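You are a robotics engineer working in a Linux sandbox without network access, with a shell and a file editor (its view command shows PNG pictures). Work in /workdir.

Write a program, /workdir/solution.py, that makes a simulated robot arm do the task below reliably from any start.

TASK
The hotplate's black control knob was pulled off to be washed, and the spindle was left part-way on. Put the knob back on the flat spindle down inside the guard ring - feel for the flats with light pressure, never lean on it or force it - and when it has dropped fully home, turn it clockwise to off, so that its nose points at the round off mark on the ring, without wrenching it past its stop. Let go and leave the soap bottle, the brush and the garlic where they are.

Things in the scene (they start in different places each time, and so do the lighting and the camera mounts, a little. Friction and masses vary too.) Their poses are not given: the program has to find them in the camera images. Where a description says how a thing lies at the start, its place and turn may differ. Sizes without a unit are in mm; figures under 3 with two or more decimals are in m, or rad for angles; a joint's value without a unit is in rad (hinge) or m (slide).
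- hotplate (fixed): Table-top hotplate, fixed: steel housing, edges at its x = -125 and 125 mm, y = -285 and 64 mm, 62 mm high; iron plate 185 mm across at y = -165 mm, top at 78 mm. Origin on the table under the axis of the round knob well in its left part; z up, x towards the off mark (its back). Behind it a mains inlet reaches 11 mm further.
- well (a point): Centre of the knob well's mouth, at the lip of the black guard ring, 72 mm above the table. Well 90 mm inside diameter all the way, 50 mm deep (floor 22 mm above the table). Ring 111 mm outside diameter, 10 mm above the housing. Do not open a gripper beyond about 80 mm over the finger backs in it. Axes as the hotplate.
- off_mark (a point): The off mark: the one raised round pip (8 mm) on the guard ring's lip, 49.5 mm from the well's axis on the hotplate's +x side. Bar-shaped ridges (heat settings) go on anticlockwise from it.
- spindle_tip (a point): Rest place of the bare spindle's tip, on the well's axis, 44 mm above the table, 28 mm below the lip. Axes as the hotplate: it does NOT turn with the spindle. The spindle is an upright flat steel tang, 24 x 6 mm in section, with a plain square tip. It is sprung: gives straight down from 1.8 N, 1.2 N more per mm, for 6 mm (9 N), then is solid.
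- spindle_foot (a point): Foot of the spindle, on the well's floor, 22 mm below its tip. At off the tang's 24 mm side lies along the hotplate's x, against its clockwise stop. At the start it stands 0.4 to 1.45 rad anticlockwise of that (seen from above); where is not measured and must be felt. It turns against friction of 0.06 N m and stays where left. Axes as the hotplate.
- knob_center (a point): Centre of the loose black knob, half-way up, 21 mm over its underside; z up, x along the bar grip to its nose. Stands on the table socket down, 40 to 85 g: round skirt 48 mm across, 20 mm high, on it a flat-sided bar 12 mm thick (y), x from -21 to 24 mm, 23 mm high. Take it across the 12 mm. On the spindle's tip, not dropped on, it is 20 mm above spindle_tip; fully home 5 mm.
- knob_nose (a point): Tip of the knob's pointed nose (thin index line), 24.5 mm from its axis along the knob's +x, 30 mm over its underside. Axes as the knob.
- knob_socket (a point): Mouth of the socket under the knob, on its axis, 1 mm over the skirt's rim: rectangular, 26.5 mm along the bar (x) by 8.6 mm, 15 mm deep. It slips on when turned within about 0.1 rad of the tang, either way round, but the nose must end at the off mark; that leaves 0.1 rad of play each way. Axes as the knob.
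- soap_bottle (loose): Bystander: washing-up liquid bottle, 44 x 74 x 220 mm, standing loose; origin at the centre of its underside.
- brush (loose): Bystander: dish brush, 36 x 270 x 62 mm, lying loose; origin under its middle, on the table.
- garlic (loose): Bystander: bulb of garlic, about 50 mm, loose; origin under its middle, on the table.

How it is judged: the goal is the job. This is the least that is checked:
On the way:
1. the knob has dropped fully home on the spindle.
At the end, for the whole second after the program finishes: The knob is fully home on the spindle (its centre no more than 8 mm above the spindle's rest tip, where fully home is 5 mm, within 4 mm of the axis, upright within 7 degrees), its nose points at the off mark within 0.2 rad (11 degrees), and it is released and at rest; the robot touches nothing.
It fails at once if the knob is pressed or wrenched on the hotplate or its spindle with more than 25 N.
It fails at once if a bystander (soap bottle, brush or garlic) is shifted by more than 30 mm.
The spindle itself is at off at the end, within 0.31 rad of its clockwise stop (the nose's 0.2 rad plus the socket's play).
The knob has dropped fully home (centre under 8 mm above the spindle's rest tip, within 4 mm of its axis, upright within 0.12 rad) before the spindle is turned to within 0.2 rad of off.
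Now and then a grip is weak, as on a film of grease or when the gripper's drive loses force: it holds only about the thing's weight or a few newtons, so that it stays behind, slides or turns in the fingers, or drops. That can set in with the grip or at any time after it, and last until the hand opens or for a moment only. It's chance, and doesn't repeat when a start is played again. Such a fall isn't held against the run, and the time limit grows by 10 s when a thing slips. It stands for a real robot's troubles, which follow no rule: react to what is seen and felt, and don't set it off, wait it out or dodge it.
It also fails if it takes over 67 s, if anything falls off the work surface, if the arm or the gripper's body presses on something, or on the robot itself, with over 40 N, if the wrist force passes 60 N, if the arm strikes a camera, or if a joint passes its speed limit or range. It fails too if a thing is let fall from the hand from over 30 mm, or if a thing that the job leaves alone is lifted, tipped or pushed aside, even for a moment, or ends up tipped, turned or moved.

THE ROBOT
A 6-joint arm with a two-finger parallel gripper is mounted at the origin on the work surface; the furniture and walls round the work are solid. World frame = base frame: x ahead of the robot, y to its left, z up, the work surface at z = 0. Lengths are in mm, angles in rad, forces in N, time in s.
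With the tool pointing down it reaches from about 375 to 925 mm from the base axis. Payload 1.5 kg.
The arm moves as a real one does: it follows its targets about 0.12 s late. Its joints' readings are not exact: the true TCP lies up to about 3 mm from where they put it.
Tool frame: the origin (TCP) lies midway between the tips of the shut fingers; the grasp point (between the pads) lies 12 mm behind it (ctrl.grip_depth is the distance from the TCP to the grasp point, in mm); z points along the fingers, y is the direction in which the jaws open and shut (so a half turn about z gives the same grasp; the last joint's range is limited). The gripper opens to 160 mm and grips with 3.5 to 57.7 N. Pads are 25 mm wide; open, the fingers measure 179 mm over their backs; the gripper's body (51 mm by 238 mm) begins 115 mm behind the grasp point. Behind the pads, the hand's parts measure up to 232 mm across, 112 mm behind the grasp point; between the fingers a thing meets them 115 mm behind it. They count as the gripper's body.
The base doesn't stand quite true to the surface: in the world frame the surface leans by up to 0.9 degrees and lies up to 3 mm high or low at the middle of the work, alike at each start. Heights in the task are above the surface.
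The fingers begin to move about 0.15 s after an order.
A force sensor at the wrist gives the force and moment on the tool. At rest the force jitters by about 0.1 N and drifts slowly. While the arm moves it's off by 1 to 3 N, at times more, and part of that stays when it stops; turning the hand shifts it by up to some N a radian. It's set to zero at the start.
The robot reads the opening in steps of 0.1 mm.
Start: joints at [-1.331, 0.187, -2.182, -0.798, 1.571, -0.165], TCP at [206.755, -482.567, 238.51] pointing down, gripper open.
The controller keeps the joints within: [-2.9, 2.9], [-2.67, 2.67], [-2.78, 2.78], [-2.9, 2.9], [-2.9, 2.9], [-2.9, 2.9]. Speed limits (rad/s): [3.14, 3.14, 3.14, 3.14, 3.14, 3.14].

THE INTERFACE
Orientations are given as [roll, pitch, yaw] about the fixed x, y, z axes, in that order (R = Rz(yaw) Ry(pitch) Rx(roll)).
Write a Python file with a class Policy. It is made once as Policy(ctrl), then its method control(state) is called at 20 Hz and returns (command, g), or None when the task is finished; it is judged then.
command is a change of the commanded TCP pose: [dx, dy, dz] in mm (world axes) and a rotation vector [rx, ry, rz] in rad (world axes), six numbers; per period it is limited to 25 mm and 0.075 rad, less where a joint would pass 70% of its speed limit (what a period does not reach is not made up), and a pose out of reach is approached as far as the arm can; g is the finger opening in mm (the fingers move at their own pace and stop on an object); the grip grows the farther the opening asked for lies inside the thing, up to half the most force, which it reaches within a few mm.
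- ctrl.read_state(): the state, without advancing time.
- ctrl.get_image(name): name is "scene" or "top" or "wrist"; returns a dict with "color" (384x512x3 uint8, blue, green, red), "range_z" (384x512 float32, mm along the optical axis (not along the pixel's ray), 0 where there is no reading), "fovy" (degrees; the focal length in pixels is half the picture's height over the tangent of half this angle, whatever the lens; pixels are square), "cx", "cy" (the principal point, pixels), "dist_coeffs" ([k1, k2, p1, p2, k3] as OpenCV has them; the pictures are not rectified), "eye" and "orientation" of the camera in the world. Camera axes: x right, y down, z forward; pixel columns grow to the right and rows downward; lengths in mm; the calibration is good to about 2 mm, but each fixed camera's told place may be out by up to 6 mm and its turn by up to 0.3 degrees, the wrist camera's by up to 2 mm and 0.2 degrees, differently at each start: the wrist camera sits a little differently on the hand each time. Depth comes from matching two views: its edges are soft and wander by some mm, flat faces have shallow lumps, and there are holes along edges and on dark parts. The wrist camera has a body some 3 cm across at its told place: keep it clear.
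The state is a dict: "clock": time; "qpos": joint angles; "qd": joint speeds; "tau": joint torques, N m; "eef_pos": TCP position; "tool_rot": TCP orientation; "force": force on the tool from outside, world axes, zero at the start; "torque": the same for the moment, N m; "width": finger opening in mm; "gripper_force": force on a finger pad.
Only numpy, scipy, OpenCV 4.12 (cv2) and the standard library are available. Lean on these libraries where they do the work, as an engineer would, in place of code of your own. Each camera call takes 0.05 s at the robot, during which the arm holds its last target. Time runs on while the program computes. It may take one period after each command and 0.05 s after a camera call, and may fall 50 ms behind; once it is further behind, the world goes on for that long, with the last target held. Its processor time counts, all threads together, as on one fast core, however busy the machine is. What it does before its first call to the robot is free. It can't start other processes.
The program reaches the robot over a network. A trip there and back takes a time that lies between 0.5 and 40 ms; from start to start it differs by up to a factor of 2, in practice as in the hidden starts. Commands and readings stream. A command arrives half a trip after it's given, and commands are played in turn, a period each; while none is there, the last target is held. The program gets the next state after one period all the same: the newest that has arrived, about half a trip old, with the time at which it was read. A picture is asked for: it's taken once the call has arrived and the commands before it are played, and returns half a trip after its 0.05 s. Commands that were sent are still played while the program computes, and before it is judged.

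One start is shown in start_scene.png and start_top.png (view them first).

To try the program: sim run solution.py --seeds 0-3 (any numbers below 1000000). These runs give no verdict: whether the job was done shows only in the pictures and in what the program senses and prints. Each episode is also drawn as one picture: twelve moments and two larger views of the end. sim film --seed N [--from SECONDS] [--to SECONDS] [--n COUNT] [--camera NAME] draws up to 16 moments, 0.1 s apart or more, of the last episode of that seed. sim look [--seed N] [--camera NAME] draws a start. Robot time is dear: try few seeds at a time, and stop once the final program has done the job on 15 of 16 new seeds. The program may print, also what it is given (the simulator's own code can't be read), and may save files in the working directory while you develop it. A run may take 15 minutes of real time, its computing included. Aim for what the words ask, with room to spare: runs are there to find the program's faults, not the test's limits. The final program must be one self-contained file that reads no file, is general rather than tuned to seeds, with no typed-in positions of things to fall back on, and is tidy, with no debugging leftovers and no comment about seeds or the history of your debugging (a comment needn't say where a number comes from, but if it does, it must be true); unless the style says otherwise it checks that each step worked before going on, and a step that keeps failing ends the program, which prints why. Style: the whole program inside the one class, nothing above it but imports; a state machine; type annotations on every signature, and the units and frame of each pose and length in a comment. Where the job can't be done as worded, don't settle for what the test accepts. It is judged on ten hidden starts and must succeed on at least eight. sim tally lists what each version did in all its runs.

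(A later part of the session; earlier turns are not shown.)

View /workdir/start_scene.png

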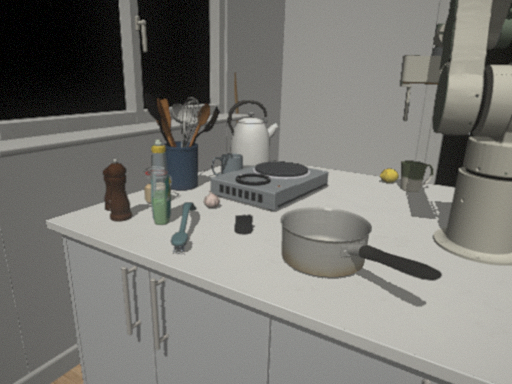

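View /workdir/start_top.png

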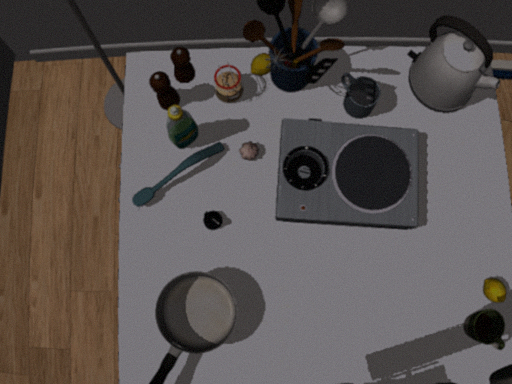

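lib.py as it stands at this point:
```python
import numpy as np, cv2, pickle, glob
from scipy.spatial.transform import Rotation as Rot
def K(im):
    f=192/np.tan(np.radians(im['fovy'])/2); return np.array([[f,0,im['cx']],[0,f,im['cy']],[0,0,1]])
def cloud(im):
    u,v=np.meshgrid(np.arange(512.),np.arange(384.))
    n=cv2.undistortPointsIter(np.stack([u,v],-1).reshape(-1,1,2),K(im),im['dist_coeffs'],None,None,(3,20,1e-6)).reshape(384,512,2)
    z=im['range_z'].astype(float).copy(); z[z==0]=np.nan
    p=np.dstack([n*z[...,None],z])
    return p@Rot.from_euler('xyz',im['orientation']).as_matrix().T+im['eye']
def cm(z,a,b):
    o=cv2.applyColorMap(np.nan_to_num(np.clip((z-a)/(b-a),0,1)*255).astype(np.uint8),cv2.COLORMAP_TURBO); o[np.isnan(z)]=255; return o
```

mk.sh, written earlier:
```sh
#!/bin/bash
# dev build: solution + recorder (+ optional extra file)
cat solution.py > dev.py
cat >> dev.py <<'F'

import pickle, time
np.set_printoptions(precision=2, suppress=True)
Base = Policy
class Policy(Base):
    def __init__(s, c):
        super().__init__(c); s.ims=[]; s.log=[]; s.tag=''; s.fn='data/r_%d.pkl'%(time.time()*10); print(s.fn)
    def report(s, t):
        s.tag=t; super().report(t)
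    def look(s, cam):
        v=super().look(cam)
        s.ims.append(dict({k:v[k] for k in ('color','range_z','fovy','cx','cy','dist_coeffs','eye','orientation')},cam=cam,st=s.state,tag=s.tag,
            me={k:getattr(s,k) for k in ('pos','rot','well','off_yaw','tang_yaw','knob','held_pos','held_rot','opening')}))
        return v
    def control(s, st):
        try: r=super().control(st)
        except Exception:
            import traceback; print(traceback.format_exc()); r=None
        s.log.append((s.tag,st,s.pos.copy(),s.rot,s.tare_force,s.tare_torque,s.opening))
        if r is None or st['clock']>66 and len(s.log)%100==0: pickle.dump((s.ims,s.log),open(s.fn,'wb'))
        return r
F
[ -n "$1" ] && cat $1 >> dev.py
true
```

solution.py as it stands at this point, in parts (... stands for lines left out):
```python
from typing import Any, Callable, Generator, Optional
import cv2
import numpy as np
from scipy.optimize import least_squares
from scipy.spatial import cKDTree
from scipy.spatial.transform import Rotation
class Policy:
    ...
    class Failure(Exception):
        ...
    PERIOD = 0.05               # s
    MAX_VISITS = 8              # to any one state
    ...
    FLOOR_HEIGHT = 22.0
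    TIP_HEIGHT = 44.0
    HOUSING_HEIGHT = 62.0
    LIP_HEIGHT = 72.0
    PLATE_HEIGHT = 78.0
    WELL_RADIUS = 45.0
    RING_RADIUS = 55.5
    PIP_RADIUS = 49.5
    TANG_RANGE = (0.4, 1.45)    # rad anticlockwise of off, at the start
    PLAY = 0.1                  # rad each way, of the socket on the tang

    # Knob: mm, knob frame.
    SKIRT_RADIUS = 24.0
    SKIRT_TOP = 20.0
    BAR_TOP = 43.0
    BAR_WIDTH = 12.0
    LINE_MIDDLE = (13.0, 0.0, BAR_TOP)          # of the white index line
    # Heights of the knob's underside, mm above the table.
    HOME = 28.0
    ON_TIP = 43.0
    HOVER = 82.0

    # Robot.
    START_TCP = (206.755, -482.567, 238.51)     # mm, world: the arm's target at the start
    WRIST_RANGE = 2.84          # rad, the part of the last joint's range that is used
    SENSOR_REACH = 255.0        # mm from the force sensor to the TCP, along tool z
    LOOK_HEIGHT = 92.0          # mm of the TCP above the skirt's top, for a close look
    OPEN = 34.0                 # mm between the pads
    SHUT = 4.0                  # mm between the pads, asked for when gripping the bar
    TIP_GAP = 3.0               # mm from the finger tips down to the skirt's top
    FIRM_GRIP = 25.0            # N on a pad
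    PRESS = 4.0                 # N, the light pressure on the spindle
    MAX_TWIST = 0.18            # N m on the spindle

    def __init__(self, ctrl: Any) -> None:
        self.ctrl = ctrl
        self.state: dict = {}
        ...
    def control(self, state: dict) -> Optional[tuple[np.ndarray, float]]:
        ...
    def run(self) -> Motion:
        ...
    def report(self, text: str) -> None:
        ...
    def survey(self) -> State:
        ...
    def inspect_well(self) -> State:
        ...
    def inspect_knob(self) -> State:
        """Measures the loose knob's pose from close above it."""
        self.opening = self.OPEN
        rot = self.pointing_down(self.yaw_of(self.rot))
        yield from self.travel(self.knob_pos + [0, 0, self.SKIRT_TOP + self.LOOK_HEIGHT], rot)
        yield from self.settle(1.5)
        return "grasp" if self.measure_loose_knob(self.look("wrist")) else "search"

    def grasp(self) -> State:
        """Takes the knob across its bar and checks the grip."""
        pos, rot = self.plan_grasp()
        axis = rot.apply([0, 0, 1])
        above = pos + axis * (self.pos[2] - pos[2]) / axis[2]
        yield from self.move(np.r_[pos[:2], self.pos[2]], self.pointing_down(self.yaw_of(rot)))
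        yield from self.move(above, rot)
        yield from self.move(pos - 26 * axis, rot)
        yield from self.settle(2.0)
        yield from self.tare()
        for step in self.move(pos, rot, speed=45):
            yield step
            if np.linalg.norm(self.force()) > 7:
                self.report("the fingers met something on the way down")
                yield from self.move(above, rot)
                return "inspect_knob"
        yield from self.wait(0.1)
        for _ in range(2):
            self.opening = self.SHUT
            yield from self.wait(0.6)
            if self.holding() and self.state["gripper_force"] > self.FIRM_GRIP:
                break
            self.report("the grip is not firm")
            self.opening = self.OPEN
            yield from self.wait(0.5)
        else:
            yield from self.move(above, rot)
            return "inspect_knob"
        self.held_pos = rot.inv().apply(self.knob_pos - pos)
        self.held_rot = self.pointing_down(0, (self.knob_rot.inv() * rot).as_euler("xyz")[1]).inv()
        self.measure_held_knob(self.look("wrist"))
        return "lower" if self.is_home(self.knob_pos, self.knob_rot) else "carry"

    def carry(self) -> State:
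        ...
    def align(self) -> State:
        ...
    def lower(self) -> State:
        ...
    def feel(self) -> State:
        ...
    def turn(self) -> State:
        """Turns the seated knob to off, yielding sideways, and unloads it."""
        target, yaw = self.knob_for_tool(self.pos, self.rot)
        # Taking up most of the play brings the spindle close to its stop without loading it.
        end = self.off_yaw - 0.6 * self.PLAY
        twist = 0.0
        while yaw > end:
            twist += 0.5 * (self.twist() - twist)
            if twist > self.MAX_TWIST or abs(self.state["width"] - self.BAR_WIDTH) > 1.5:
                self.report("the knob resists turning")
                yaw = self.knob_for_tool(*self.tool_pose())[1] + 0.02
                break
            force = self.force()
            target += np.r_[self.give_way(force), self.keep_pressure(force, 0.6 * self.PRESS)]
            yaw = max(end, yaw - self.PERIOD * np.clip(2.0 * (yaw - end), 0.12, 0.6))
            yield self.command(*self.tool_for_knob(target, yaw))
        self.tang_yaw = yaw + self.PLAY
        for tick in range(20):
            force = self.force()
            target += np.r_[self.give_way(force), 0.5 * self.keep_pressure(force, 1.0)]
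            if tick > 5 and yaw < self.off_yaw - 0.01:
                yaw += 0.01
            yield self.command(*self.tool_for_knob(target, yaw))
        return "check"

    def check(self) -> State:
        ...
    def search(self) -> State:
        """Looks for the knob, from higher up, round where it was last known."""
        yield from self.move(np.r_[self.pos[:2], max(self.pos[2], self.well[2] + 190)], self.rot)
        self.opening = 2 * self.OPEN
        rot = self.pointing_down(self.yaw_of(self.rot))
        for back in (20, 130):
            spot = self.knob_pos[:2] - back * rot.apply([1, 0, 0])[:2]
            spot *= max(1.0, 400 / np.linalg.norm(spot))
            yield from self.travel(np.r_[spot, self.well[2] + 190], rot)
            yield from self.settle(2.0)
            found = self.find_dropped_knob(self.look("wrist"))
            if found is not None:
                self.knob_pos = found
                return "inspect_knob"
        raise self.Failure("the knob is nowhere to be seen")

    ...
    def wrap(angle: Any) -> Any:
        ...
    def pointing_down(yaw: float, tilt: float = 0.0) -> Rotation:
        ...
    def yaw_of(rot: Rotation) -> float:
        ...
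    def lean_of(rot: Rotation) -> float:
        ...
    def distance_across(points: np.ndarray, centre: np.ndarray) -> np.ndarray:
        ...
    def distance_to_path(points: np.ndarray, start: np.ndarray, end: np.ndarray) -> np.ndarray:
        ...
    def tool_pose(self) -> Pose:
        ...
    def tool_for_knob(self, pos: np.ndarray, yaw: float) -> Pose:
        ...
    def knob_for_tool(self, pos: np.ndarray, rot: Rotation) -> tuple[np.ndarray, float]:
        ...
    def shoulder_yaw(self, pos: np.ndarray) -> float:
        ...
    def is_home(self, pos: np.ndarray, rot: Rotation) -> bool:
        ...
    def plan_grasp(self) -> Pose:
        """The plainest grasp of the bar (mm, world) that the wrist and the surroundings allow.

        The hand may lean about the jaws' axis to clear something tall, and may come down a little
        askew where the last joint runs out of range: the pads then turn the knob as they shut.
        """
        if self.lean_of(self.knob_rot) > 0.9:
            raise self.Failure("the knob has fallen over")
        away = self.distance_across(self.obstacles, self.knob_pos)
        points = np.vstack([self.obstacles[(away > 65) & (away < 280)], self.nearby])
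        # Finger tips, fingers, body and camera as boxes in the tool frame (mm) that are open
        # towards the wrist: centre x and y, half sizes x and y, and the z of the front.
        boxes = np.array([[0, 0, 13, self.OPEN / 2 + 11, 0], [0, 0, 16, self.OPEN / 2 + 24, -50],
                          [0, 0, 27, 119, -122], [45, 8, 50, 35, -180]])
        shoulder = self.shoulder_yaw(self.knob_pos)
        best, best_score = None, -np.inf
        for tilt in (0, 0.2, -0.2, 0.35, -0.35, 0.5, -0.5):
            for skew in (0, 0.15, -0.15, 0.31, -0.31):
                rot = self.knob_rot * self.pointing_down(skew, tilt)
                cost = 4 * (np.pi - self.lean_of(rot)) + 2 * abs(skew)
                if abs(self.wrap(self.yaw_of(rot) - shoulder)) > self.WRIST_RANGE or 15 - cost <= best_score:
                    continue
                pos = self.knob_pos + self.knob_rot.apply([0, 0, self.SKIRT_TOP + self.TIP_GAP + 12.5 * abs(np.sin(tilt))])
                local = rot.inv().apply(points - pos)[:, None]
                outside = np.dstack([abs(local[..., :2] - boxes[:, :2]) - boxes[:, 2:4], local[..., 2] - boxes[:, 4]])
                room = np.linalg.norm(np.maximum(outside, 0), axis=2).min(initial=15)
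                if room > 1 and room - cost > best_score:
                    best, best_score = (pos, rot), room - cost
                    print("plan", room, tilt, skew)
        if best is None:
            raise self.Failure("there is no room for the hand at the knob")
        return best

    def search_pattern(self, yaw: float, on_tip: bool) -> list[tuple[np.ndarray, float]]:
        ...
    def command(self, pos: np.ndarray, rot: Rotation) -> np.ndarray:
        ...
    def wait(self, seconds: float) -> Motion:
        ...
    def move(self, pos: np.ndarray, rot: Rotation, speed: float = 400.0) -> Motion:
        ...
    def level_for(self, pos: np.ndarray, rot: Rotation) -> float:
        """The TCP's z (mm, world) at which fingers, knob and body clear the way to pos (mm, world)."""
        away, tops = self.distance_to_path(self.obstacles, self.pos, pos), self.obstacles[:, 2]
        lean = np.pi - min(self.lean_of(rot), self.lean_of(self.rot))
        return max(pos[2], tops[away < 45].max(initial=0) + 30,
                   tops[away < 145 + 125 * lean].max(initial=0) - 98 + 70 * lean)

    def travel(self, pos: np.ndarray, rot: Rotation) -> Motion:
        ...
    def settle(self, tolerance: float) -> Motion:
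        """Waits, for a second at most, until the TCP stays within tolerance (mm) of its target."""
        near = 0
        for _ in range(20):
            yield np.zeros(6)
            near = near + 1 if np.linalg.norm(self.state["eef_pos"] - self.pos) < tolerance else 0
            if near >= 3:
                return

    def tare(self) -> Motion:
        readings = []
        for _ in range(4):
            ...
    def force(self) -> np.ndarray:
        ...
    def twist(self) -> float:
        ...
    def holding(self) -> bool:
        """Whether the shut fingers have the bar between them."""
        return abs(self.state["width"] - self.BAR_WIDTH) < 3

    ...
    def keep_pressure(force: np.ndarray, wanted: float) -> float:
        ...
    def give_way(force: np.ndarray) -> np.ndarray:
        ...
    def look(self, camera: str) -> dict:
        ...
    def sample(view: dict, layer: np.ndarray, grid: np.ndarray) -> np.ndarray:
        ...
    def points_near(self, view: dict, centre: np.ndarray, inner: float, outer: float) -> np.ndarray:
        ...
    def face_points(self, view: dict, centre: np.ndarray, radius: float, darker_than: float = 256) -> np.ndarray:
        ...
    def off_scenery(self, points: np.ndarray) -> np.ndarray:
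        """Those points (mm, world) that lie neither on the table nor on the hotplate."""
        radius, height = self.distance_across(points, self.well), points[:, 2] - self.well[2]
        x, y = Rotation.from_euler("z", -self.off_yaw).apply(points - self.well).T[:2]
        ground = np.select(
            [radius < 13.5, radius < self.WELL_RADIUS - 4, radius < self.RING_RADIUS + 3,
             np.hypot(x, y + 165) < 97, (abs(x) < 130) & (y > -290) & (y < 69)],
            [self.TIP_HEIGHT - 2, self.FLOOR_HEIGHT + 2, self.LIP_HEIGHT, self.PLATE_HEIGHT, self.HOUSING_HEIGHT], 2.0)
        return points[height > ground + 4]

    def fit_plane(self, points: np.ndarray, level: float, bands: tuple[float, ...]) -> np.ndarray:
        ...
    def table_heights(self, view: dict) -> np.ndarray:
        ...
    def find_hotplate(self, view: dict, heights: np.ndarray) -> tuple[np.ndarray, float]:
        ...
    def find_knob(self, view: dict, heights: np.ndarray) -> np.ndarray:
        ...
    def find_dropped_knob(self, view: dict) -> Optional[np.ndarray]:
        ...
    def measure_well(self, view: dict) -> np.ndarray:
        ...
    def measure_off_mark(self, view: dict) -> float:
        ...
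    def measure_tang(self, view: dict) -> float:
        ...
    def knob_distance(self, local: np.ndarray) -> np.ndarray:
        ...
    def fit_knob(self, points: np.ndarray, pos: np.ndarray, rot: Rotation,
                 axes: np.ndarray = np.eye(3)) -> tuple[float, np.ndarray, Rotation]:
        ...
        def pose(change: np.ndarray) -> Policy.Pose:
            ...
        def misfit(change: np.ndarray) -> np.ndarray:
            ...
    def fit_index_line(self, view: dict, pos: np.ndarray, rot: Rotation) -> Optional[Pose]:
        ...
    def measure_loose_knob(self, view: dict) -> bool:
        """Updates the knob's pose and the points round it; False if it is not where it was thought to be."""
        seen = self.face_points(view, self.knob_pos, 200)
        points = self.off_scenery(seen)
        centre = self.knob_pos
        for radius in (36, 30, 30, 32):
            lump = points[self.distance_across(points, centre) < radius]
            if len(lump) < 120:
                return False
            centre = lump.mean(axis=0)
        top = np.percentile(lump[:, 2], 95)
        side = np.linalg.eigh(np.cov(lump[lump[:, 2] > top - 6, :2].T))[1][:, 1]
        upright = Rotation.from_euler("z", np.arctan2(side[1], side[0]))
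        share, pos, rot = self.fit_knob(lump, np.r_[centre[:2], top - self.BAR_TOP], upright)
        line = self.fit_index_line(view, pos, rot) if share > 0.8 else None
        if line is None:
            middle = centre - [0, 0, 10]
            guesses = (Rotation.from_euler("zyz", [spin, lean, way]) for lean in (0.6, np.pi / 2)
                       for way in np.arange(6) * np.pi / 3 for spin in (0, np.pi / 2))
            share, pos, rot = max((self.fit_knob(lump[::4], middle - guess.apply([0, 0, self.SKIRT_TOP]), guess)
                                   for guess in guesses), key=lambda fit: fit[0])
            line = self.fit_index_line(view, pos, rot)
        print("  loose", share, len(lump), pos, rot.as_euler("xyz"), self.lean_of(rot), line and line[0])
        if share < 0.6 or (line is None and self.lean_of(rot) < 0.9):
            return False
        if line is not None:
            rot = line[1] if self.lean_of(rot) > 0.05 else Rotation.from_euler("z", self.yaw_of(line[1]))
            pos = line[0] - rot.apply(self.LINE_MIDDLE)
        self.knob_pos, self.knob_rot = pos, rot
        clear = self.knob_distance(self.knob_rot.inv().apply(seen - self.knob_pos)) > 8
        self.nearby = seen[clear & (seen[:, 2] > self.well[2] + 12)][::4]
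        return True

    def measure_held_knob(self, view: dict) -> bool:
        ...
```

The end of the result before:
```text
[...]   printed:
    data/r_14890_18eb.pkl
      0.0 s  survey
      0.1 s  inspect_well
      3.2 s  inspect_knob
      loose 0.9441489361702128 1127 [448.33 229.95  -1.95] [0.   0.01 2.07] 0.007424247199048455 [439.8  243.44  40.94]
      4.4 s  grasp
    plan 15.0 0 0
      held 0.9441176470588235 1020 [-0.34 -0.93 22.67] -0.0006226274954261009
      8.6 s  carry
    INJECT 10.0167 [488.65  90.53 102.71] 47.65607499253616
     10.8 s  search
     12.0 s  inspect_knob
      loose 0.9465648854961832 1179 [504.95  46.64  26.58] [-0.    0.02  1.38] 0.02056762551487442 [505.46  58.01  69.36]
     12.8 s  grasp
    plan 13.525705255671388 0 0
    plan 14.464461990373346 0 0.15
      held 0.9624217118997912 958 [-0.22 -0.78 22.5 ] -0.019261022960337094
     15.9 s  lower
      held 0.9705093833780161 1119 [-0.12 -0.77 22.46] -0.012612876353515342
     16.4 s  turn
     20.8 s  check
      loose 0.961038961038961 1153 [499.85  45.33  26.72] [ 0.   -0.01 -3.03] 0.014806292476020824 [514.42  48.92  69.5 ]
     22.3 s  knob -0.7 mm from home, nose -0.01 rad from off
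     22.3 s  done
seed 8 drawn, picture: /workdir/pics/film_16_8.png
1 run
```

```bash
cd /workdir; python3 -c "
from lib import *
ims,l=pickle.load(open('data/r_14739_49ea.pkl','rb'))
z=lambda a:cv2.resize(a[130:290,155:315],(384,384),interpolation=cv2.INTER_NEAREST)
gm=lambda a:(255*(a/255.)**.55).astype(np.uint8)
cv2.imwrite('m.png',np.hstack([ims[-2]['color'],z(gm(ims[-1]['color'])),z(cm(cloud(ims[-1])[...,2],-5,60))]))"; sim film --seed 5 --from 9.7 --to 11.2 --n 12 --camera wrist
```

View /workdir/m.png

View /workdir/pics/film_13_5.png

```text
picture: /workdir/pics/part_1_5.png
```

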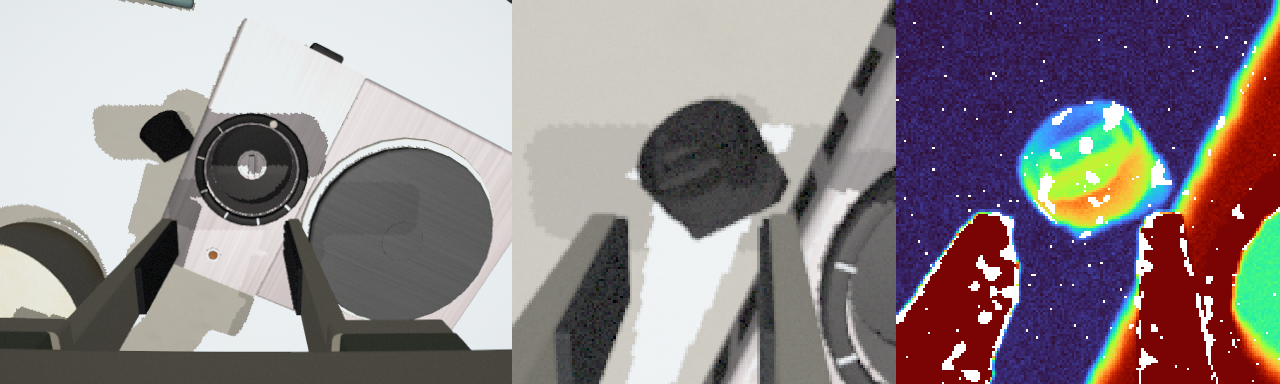

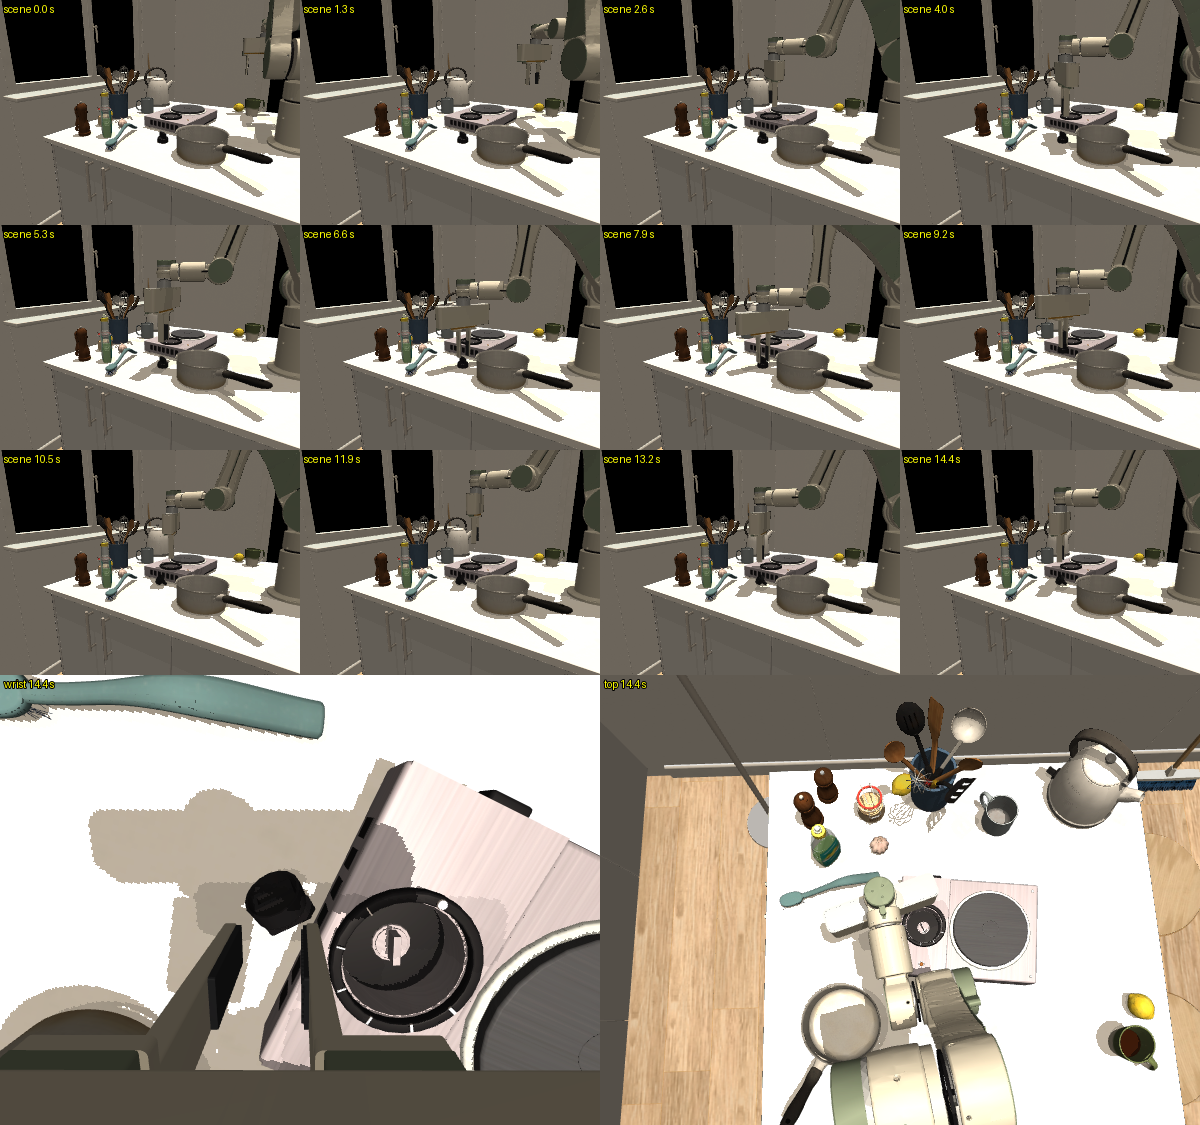

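```bash
cd /workdir; python3 - <<'E'
import re
s=open('solution.py').read()
def rep(a,b):
    global s
    assert s.count(a)==1,a
    s=s.replace(a,b)
s=re.sub(r'\n *print\("(  line|  loose|  held|plan)".*','',s)
rep("    HOVER = 82.0\n","    HOVER = 92.0                # clears the ring even if the knob slides down the pads\n")
rep("    PLAY = 0.1 ","""    HOUSING = ((-125.0, 125.0), (-285.0, 64.0))     # mm, hotplate frame: x and y of its edges
    PLATE = (-165.0, 92.5)      # mm, hotplate frame: y of the iron plate's centre, and its radius
    PLAY = 0.1 """)
rep("""        ground = np.select(
            [radius < 13.5, radius < self.WELL_RADIUS - 4, radius < self.RING_RADIUS + 3,
             np.hypot(x, y + 165) < 97, (abs(x) < 130) & (y > -290) & (y < 69)],
""","""        (front, back), (right, left) = self.HOUSING
        on_plate = np.hypot(x, y - self.PLATE[0]) < self.PLATE[1] + 5
        on_housing = (x > front - 5) & (x < back + 5) & (y > right - 5) & (y < left + 5)
        ground = np.select(
            [radius < 13.5, radius < self.WELL_RADIUS - 4, radius < self.RING_RADIUS + 3, on_plate, on_housing],
""")
rep("tops[away < 45].max(initial=0) + 30","tops[away < 45].max(initial=0) + 40")
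rep('''        """Whether the shut fingers have the bar between them."""
        return abs(self.state["width"] - self.BAR_WIDTH) < 3
''','''        """Whether the shut fingers have anything between them."""
        return self.state["width"] > self.SHUT + 2

    def square_on_bar(self) -> bool:
        """Whether both pads lie flat on the bar."""
        return abs(self.state["width"] - self.BAR_WIDTH) < 1.5
''')
rep('''if self.holding() and self.state["gripper_force"] > self.FIRM_GRIP:''','''if self.square_on_bar() and self.state["gripper_force"] > self.FIRM_GRIP:''')
rep('''or abs(self.state["width"] - self.BAR_WIDTH) > 1.5:''','''or not self.square_on_bar():''')
rep('''"the knob resists turning"''','''"the knob does not follow the turn"''')
rep('''        best, best_score = None, -np.inf
''','''        skews = (0,) if self.is_home(self.knob_pos, self.knob_rot) else (0, 0.15, -0.15, 0.31, -0.31)
        best, best_score = None, -np.inf
''')
rep("for skew in (0, 0.15, -0.15, 0.31, -0.31):","for skew in skews:")
rep('''                if abs(self.wrap(self.yaw_of(rot) - shoulder)) > self.WRIST_RANGE or 15 - cost <= best_score:
                    continue
                pos = self.knob_pos + self.knob_rot.apply([0, 0, self.SKIRT_TOP + self.TIP_GAP + 12.5 * abs(np.sin(tilt))])
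''','''                wrist = abs(self.wrap(self.yaw_of(rot) - shoulder)) + 0.25 * abs(tilt)
                if wrist > self.WRIST_RANGE or self.AMPLE_ROOM - cost <= best_score:
                    continue
                corner = self.PAD_WIDTH / 2 * abs(np.sin(tilt))
                pos = self.knob_pos + self.knob_rot.apply([0, 0, self.SKIRT_TOP + self.TIP_GAP + corner])
''')
rep("min(initial=15)","min(initial=self.AMPLE_ROOM)")
rep("    FIRM_GRIP = ","""    PAD_WIDTH = 25.0            # mm along tool x
    AMPLE_ROOM = 15.0           # mm between the hand and things round the knob
    FIRM_GRIP = """)
rep('''            if near >= 3:
                return
''','''            if near >= 3:
                return
        # The controller has cut the move short, so its target is where the arm stands.
        if np.linalg.norm(self.state["eef_pos"] - self.pos) > 5:
            self.pos, self.rot = self.tool_pose()
''')
rep('''        rot = self.pointing_down(self.yaw_of(self.rot))
        for back in (20, 130):
''','''        # A new angle of view helps if the knob was there all along but could not be made out.
        yaw = self.yaw_of(self.rot)
        rot = self.pointing_down(yaw - np.copysign(0.3, self.wrap(yaw - self.shoulder_yaw(self.pos))))
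        for back in (20, 130):
''')
rep("for lean in (0.6, np.pi / 2)","for lean in (0.6, 1.6, 2.3)")
rep("        if self.lean_of(self.knob_rot) > 0.9:","        if self.lean_of(self.knob_rot) > self.FALLEN:")
rep("self.lean_of(rot) < 0.9)","self.lean_of(rot) < self.FALLEN)")
rep("    # Heights of the knob's","    FALLEN = 0.9                # rad of lean, beyond which the bar cannot be taken from above\n    # Heights of the knob's")
open('solution.py','w').write(s)
m=open('mk.sh').read()
m=m.replace("    def control(s, st):","""    def plan_grasp(s):
        p,r=super().plan_grasp(); print('   plan',(s.knob_rot.inv()*r).as_euler('xyz')[1:],'knob',s.knob_pos,s.knob_rot.as_euler('xyz'),'tang',round(s.tang_yaw-s.off_yaw,2)); return p,r
    def measure_held_knob(s,v):
        o=super().measure_held_knob(v); print('   held',o,s.held_pos,round(s.held_rot.inv().as_euler('xyz')[1],3),round(s.state['gripper_force'],1),s.knob_for_tool(*s.tool_pose())[0]-s.well); return o
    def control(s, st):""",1)
open('mk.sh','w').write(m)
E
./mk.sh; sim run dev.py --seeds 10-17 | grep -v -e survey -e inspect_well -e printed
```

```text
seed 10: ran (27.13 s, 0.06 s of it while the program computed)
  peaks (forces smoothed over 0.04 s; joint_speed as a share of its limit): {'wrist_N': 5.42, 'joint_speed': 0.47}
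    data/r_15044_e4cf.pkl
      3.0 s  inspect_knob
      4.7 s  grasp
       plan [0. 0.] knob [545.42 203.44  -3.66] [ 0.    0.   -2.51] tang 0.96
       held True [-3.88 -1.68 22.98] 0.0 28.8 [ 42.82 258.48  -1.4 ]
     11.4 s  carry
     16.6 s  align
       held True [-4.02 -1.65 22.92] 0.0 28.8 [-0.13  0.12 92.12]
     17.2 s  lower
       held True [-3.97 -1.68 23.  ] 0.0 28.8 [ 0.33 -0.14 25.53]
     20.7 s  turn
     24.3 s  check
     25.7 s  knob -0.7 mm from home, nose +0.03 rad from off
     25.7 s  done
seed 11: ran (23.47 s)
  peaks (forces smoothed over 0.04 s; joint_speed as a share of its limit): {'wrist_N': 5.19, 'joint_speed': 0.62}
    data/r_15044_63c8.pkl
      2.9 s  inspect_knob
      5.2 s  grasp
       plan [0. 0.] knob [456.   298.16  -2.11] [ 0.    0.   -1.17] tang 0.55
       held True [-2.79  0.48 23.3 ] 0.0 28.8 [-134.1   403.61   -1.5 ]
     10.1 s  carry
     13.5 s  align
       held True [-2.75  0.45 23.43] 0.0 28.8 [ 0.27 -0.27 91.42]
     14.1 s  lower
       held True [-2.74  0.45 23.32] 0.0 28.8 [ 0.24 -0.13 24.99]
     17.8 s  turn
     20.6 s  check
     22.1 s  knob -0.6 mm from home, nose -0.02 rad from off
     22.1 s  done
seed 12: ran (22.48 s, 0.06 s of it while the program computed)
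  peaks (forces smoothed over 0.04 s; joint_speed as a share of its limit): {'wrist_N': 3.35, 'joint_speed': 0.4}
    data/r_15045_1323.pkl
      3.2 s  inspect_knob
      5.1 s  grasp
       plan [0. 0.] knob [494.08 369.21  -1.95] [0.   0.   2.07] tang 0.75
       held True [ 0.45 -0.48 23.13] 0.0 28.8 [ 54.97 283.49  -1.87]
      9.4 s  carry
     12.4 s  align
       held True [ 0.32 -0.54 27.75] 0.0 28.8 [ 0.09  0.04 87.61]
     12.9 s  lower
       held True [ 0.39 -0.53 27.79] 0.0 28.9 [ 0.25  0.02 25.62]
     16.5 s  turn
     19.7 s  check
     21.1 s  knob -0.7 mm from home, nose -0.02 rad from off
     21.1 s  done
seed 13: ran (24.32 s)
  peaks (forces smoothed over 0.04 s; joint_speed as a share of its limit): {'wrist_N': 3.49, 'joint_speed': 0.41}
    data/r_15044_b643.pkl
      3.4 s  inspect_knob
      5.1 s  grasp
       plan [0. 0.] knob [432.68 207.65  -1.33] [0.   0.   2.86] tang 0.49
       held True [ 0.47  0.8  22.93] 0.0 28.8 [-195.34  191.4     0.18]
     10.4 s  carry
     14.6 s  align
       held True [ 0.46  0.83 22.9 ] 0.0 28.8 [ 0.37 -0.03 91.74]
     15.2 s  lower
       held True [ 0.48  0.82 22.86] 0.0 28.8 [ 0.35 -0.12 25.6 ]
     18.8 s  turn
     21.5 s  check
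     23.0 s  knob -0.6 mm from home, nose -0.02 rad from off
     23.0 s  done
seed 14: ran (26.55 s, 0.06 s of it while the program computed)
  peaks (forces smoothed over 0.04 s; joint_speed as a share of its limit): {'wrist_N': 4.4, 'joint_speed': 0.45}
    data/r_15079_6f7d.pkl
      3.4 s  inspect_knob
      4.7 s  grasp
       plan [0. 0.] knob [404.91 175.66  -1.42] [ 0.    0.   -1.76] tang 1.07
       held True [-3.22  0.06 22.98] 0.0 28.8 [-83.8  151.34  -0.16]
     10.8 s  carry
     15.8 s  align
       held True [-3.22  0.07 22.97] 0.0 28.8 [-0.83  0.12 91.67]
     16.4 s  lower
       held True [-3.14  0.07 22.97] 0.0 28.8 [ 0.34 -0.05 25.64]
     19.9 s  turn
     23.6 s  check
     25.1 s  knob -0.7 mm from home, nose -0.02 rad from off
     25.1 s  done
seed 15: ran (23.13 s, 0.05 s of it while the program computed)
  peaks (forces smoothed over 0.04 s; joint_speed as a share of its limit): {'wrist_N': 4.66, 'joint_speed': 0.41}
    data/r_15079_db79.pkl
      3.3 s  inspect_knob
      4.6 s  grasp
       plan [0. 0.] knob [517.69 252.49  -0.92] [0.   0.   2.38] tang 1.05
       held True [-1.9  -2.1  23.34] 0.0 28.8 [ 24.84 175.43  -1.2 ]
      9.4 s  carry
     12.3 s  align
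       held True [-2.07 -2.1  23.37] 0.0 28.8 [-0.17  0.47 91.71]
     12.9 s  lower
       held True [-2.11 -2.1  23.36] 0.0 28.8 [ 0.19 -0.18 25.45]
     16.6 s  turn
     20.3 s  check
     21.7 s  knob -0.5 mm from home, nose -0.01 rad from off
     21.7 s  done
seed 16: ran (22.29 s, 0.06 s of it while the program computed)
  peaks (forces smoothed over 0.04 s; joint_speed as a share of its limit): {'wrist_N': 4.25, 'joint_speed': 0.26}
    data/r_15081_e147.pkl
      3.1 s  inspect_knob
      5.4 s  grasp
       plan [0. 0.] knob [410.54 363.21  -2.26] [0.   0.   0.94] tang 1.06
       held True [-0.02 -0.55 22.67] 0.0 28.8 [-172.97  386.25   -1.26]
      8.5 s  carry
     11.5 s  align
       held True [ 0.04 -0.55 22.76] 0.0 28.8 [-0.41  0.59 91.92]
     12.1 s  lower
       held True [-0.07 -0.57 22.67] 0.0 28.8 [ 0.23 -0.22 25.34]
     15.7 s  turn
     19.4 s  check
     20.9 s  knob -0.6 mm from home, nose -0.01 rad from off
     20.9 s  done
seed 17: ran (21.18 s, 0.06 s of it while the program computed)
  peaks (forces smoothed over 0.04 s; joint_speed as a share of its limit): {'wrist_N': 3.59, 'joint_speed': 0.31}
    data/r_15083_a800.pkl
      3.0 s  inspect_knob
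      5.0 s  grasp
       plan [0. 0.] knob [448.8  189.08  -0.98] [0.   0.   1.29] tang 0.62
       held True [ 0.01 -0.59 22.65] 0.0 28.8 [-140.19  322.55   -0.74]
      8.5 s  carry
     11.2 s  align
       held True [-0.05 -0.6  22.8 ] 0.0 28.8 [-0.57 -0.   91.5 ]
     11.8 s  lower
       held True [ 0.05 -0.58 22.79] 0.0 28.8 [ 0.28 -0.03 25.37]
     15.3 s  turn
     18.3 s  check
     19.8 s  knob -0.5 mm from home, nose -0.01 rad from off
     19.8 s  done
seed 10 drawn, picture: /workdir/pics/film_24_10.png
seed 11 drawn, picture: /workdir/pics/film_24_11.png
seed 12 drawn, picture: /workdir/pics/film_24_12.png
seed 13 drawn, picture: /workdir/pics/film_24_13.png
seed 14 drawn, picture: /workdir/pics/film_24_14.png
seed 15 drawn, picture: /workdir/pics/film_24_15.png
seed 16 drawn, picture: /workdir/pics/film_24_16.png
seed 17 drawn, picture: /workdir/pics/film_24_17.png
8 run
```

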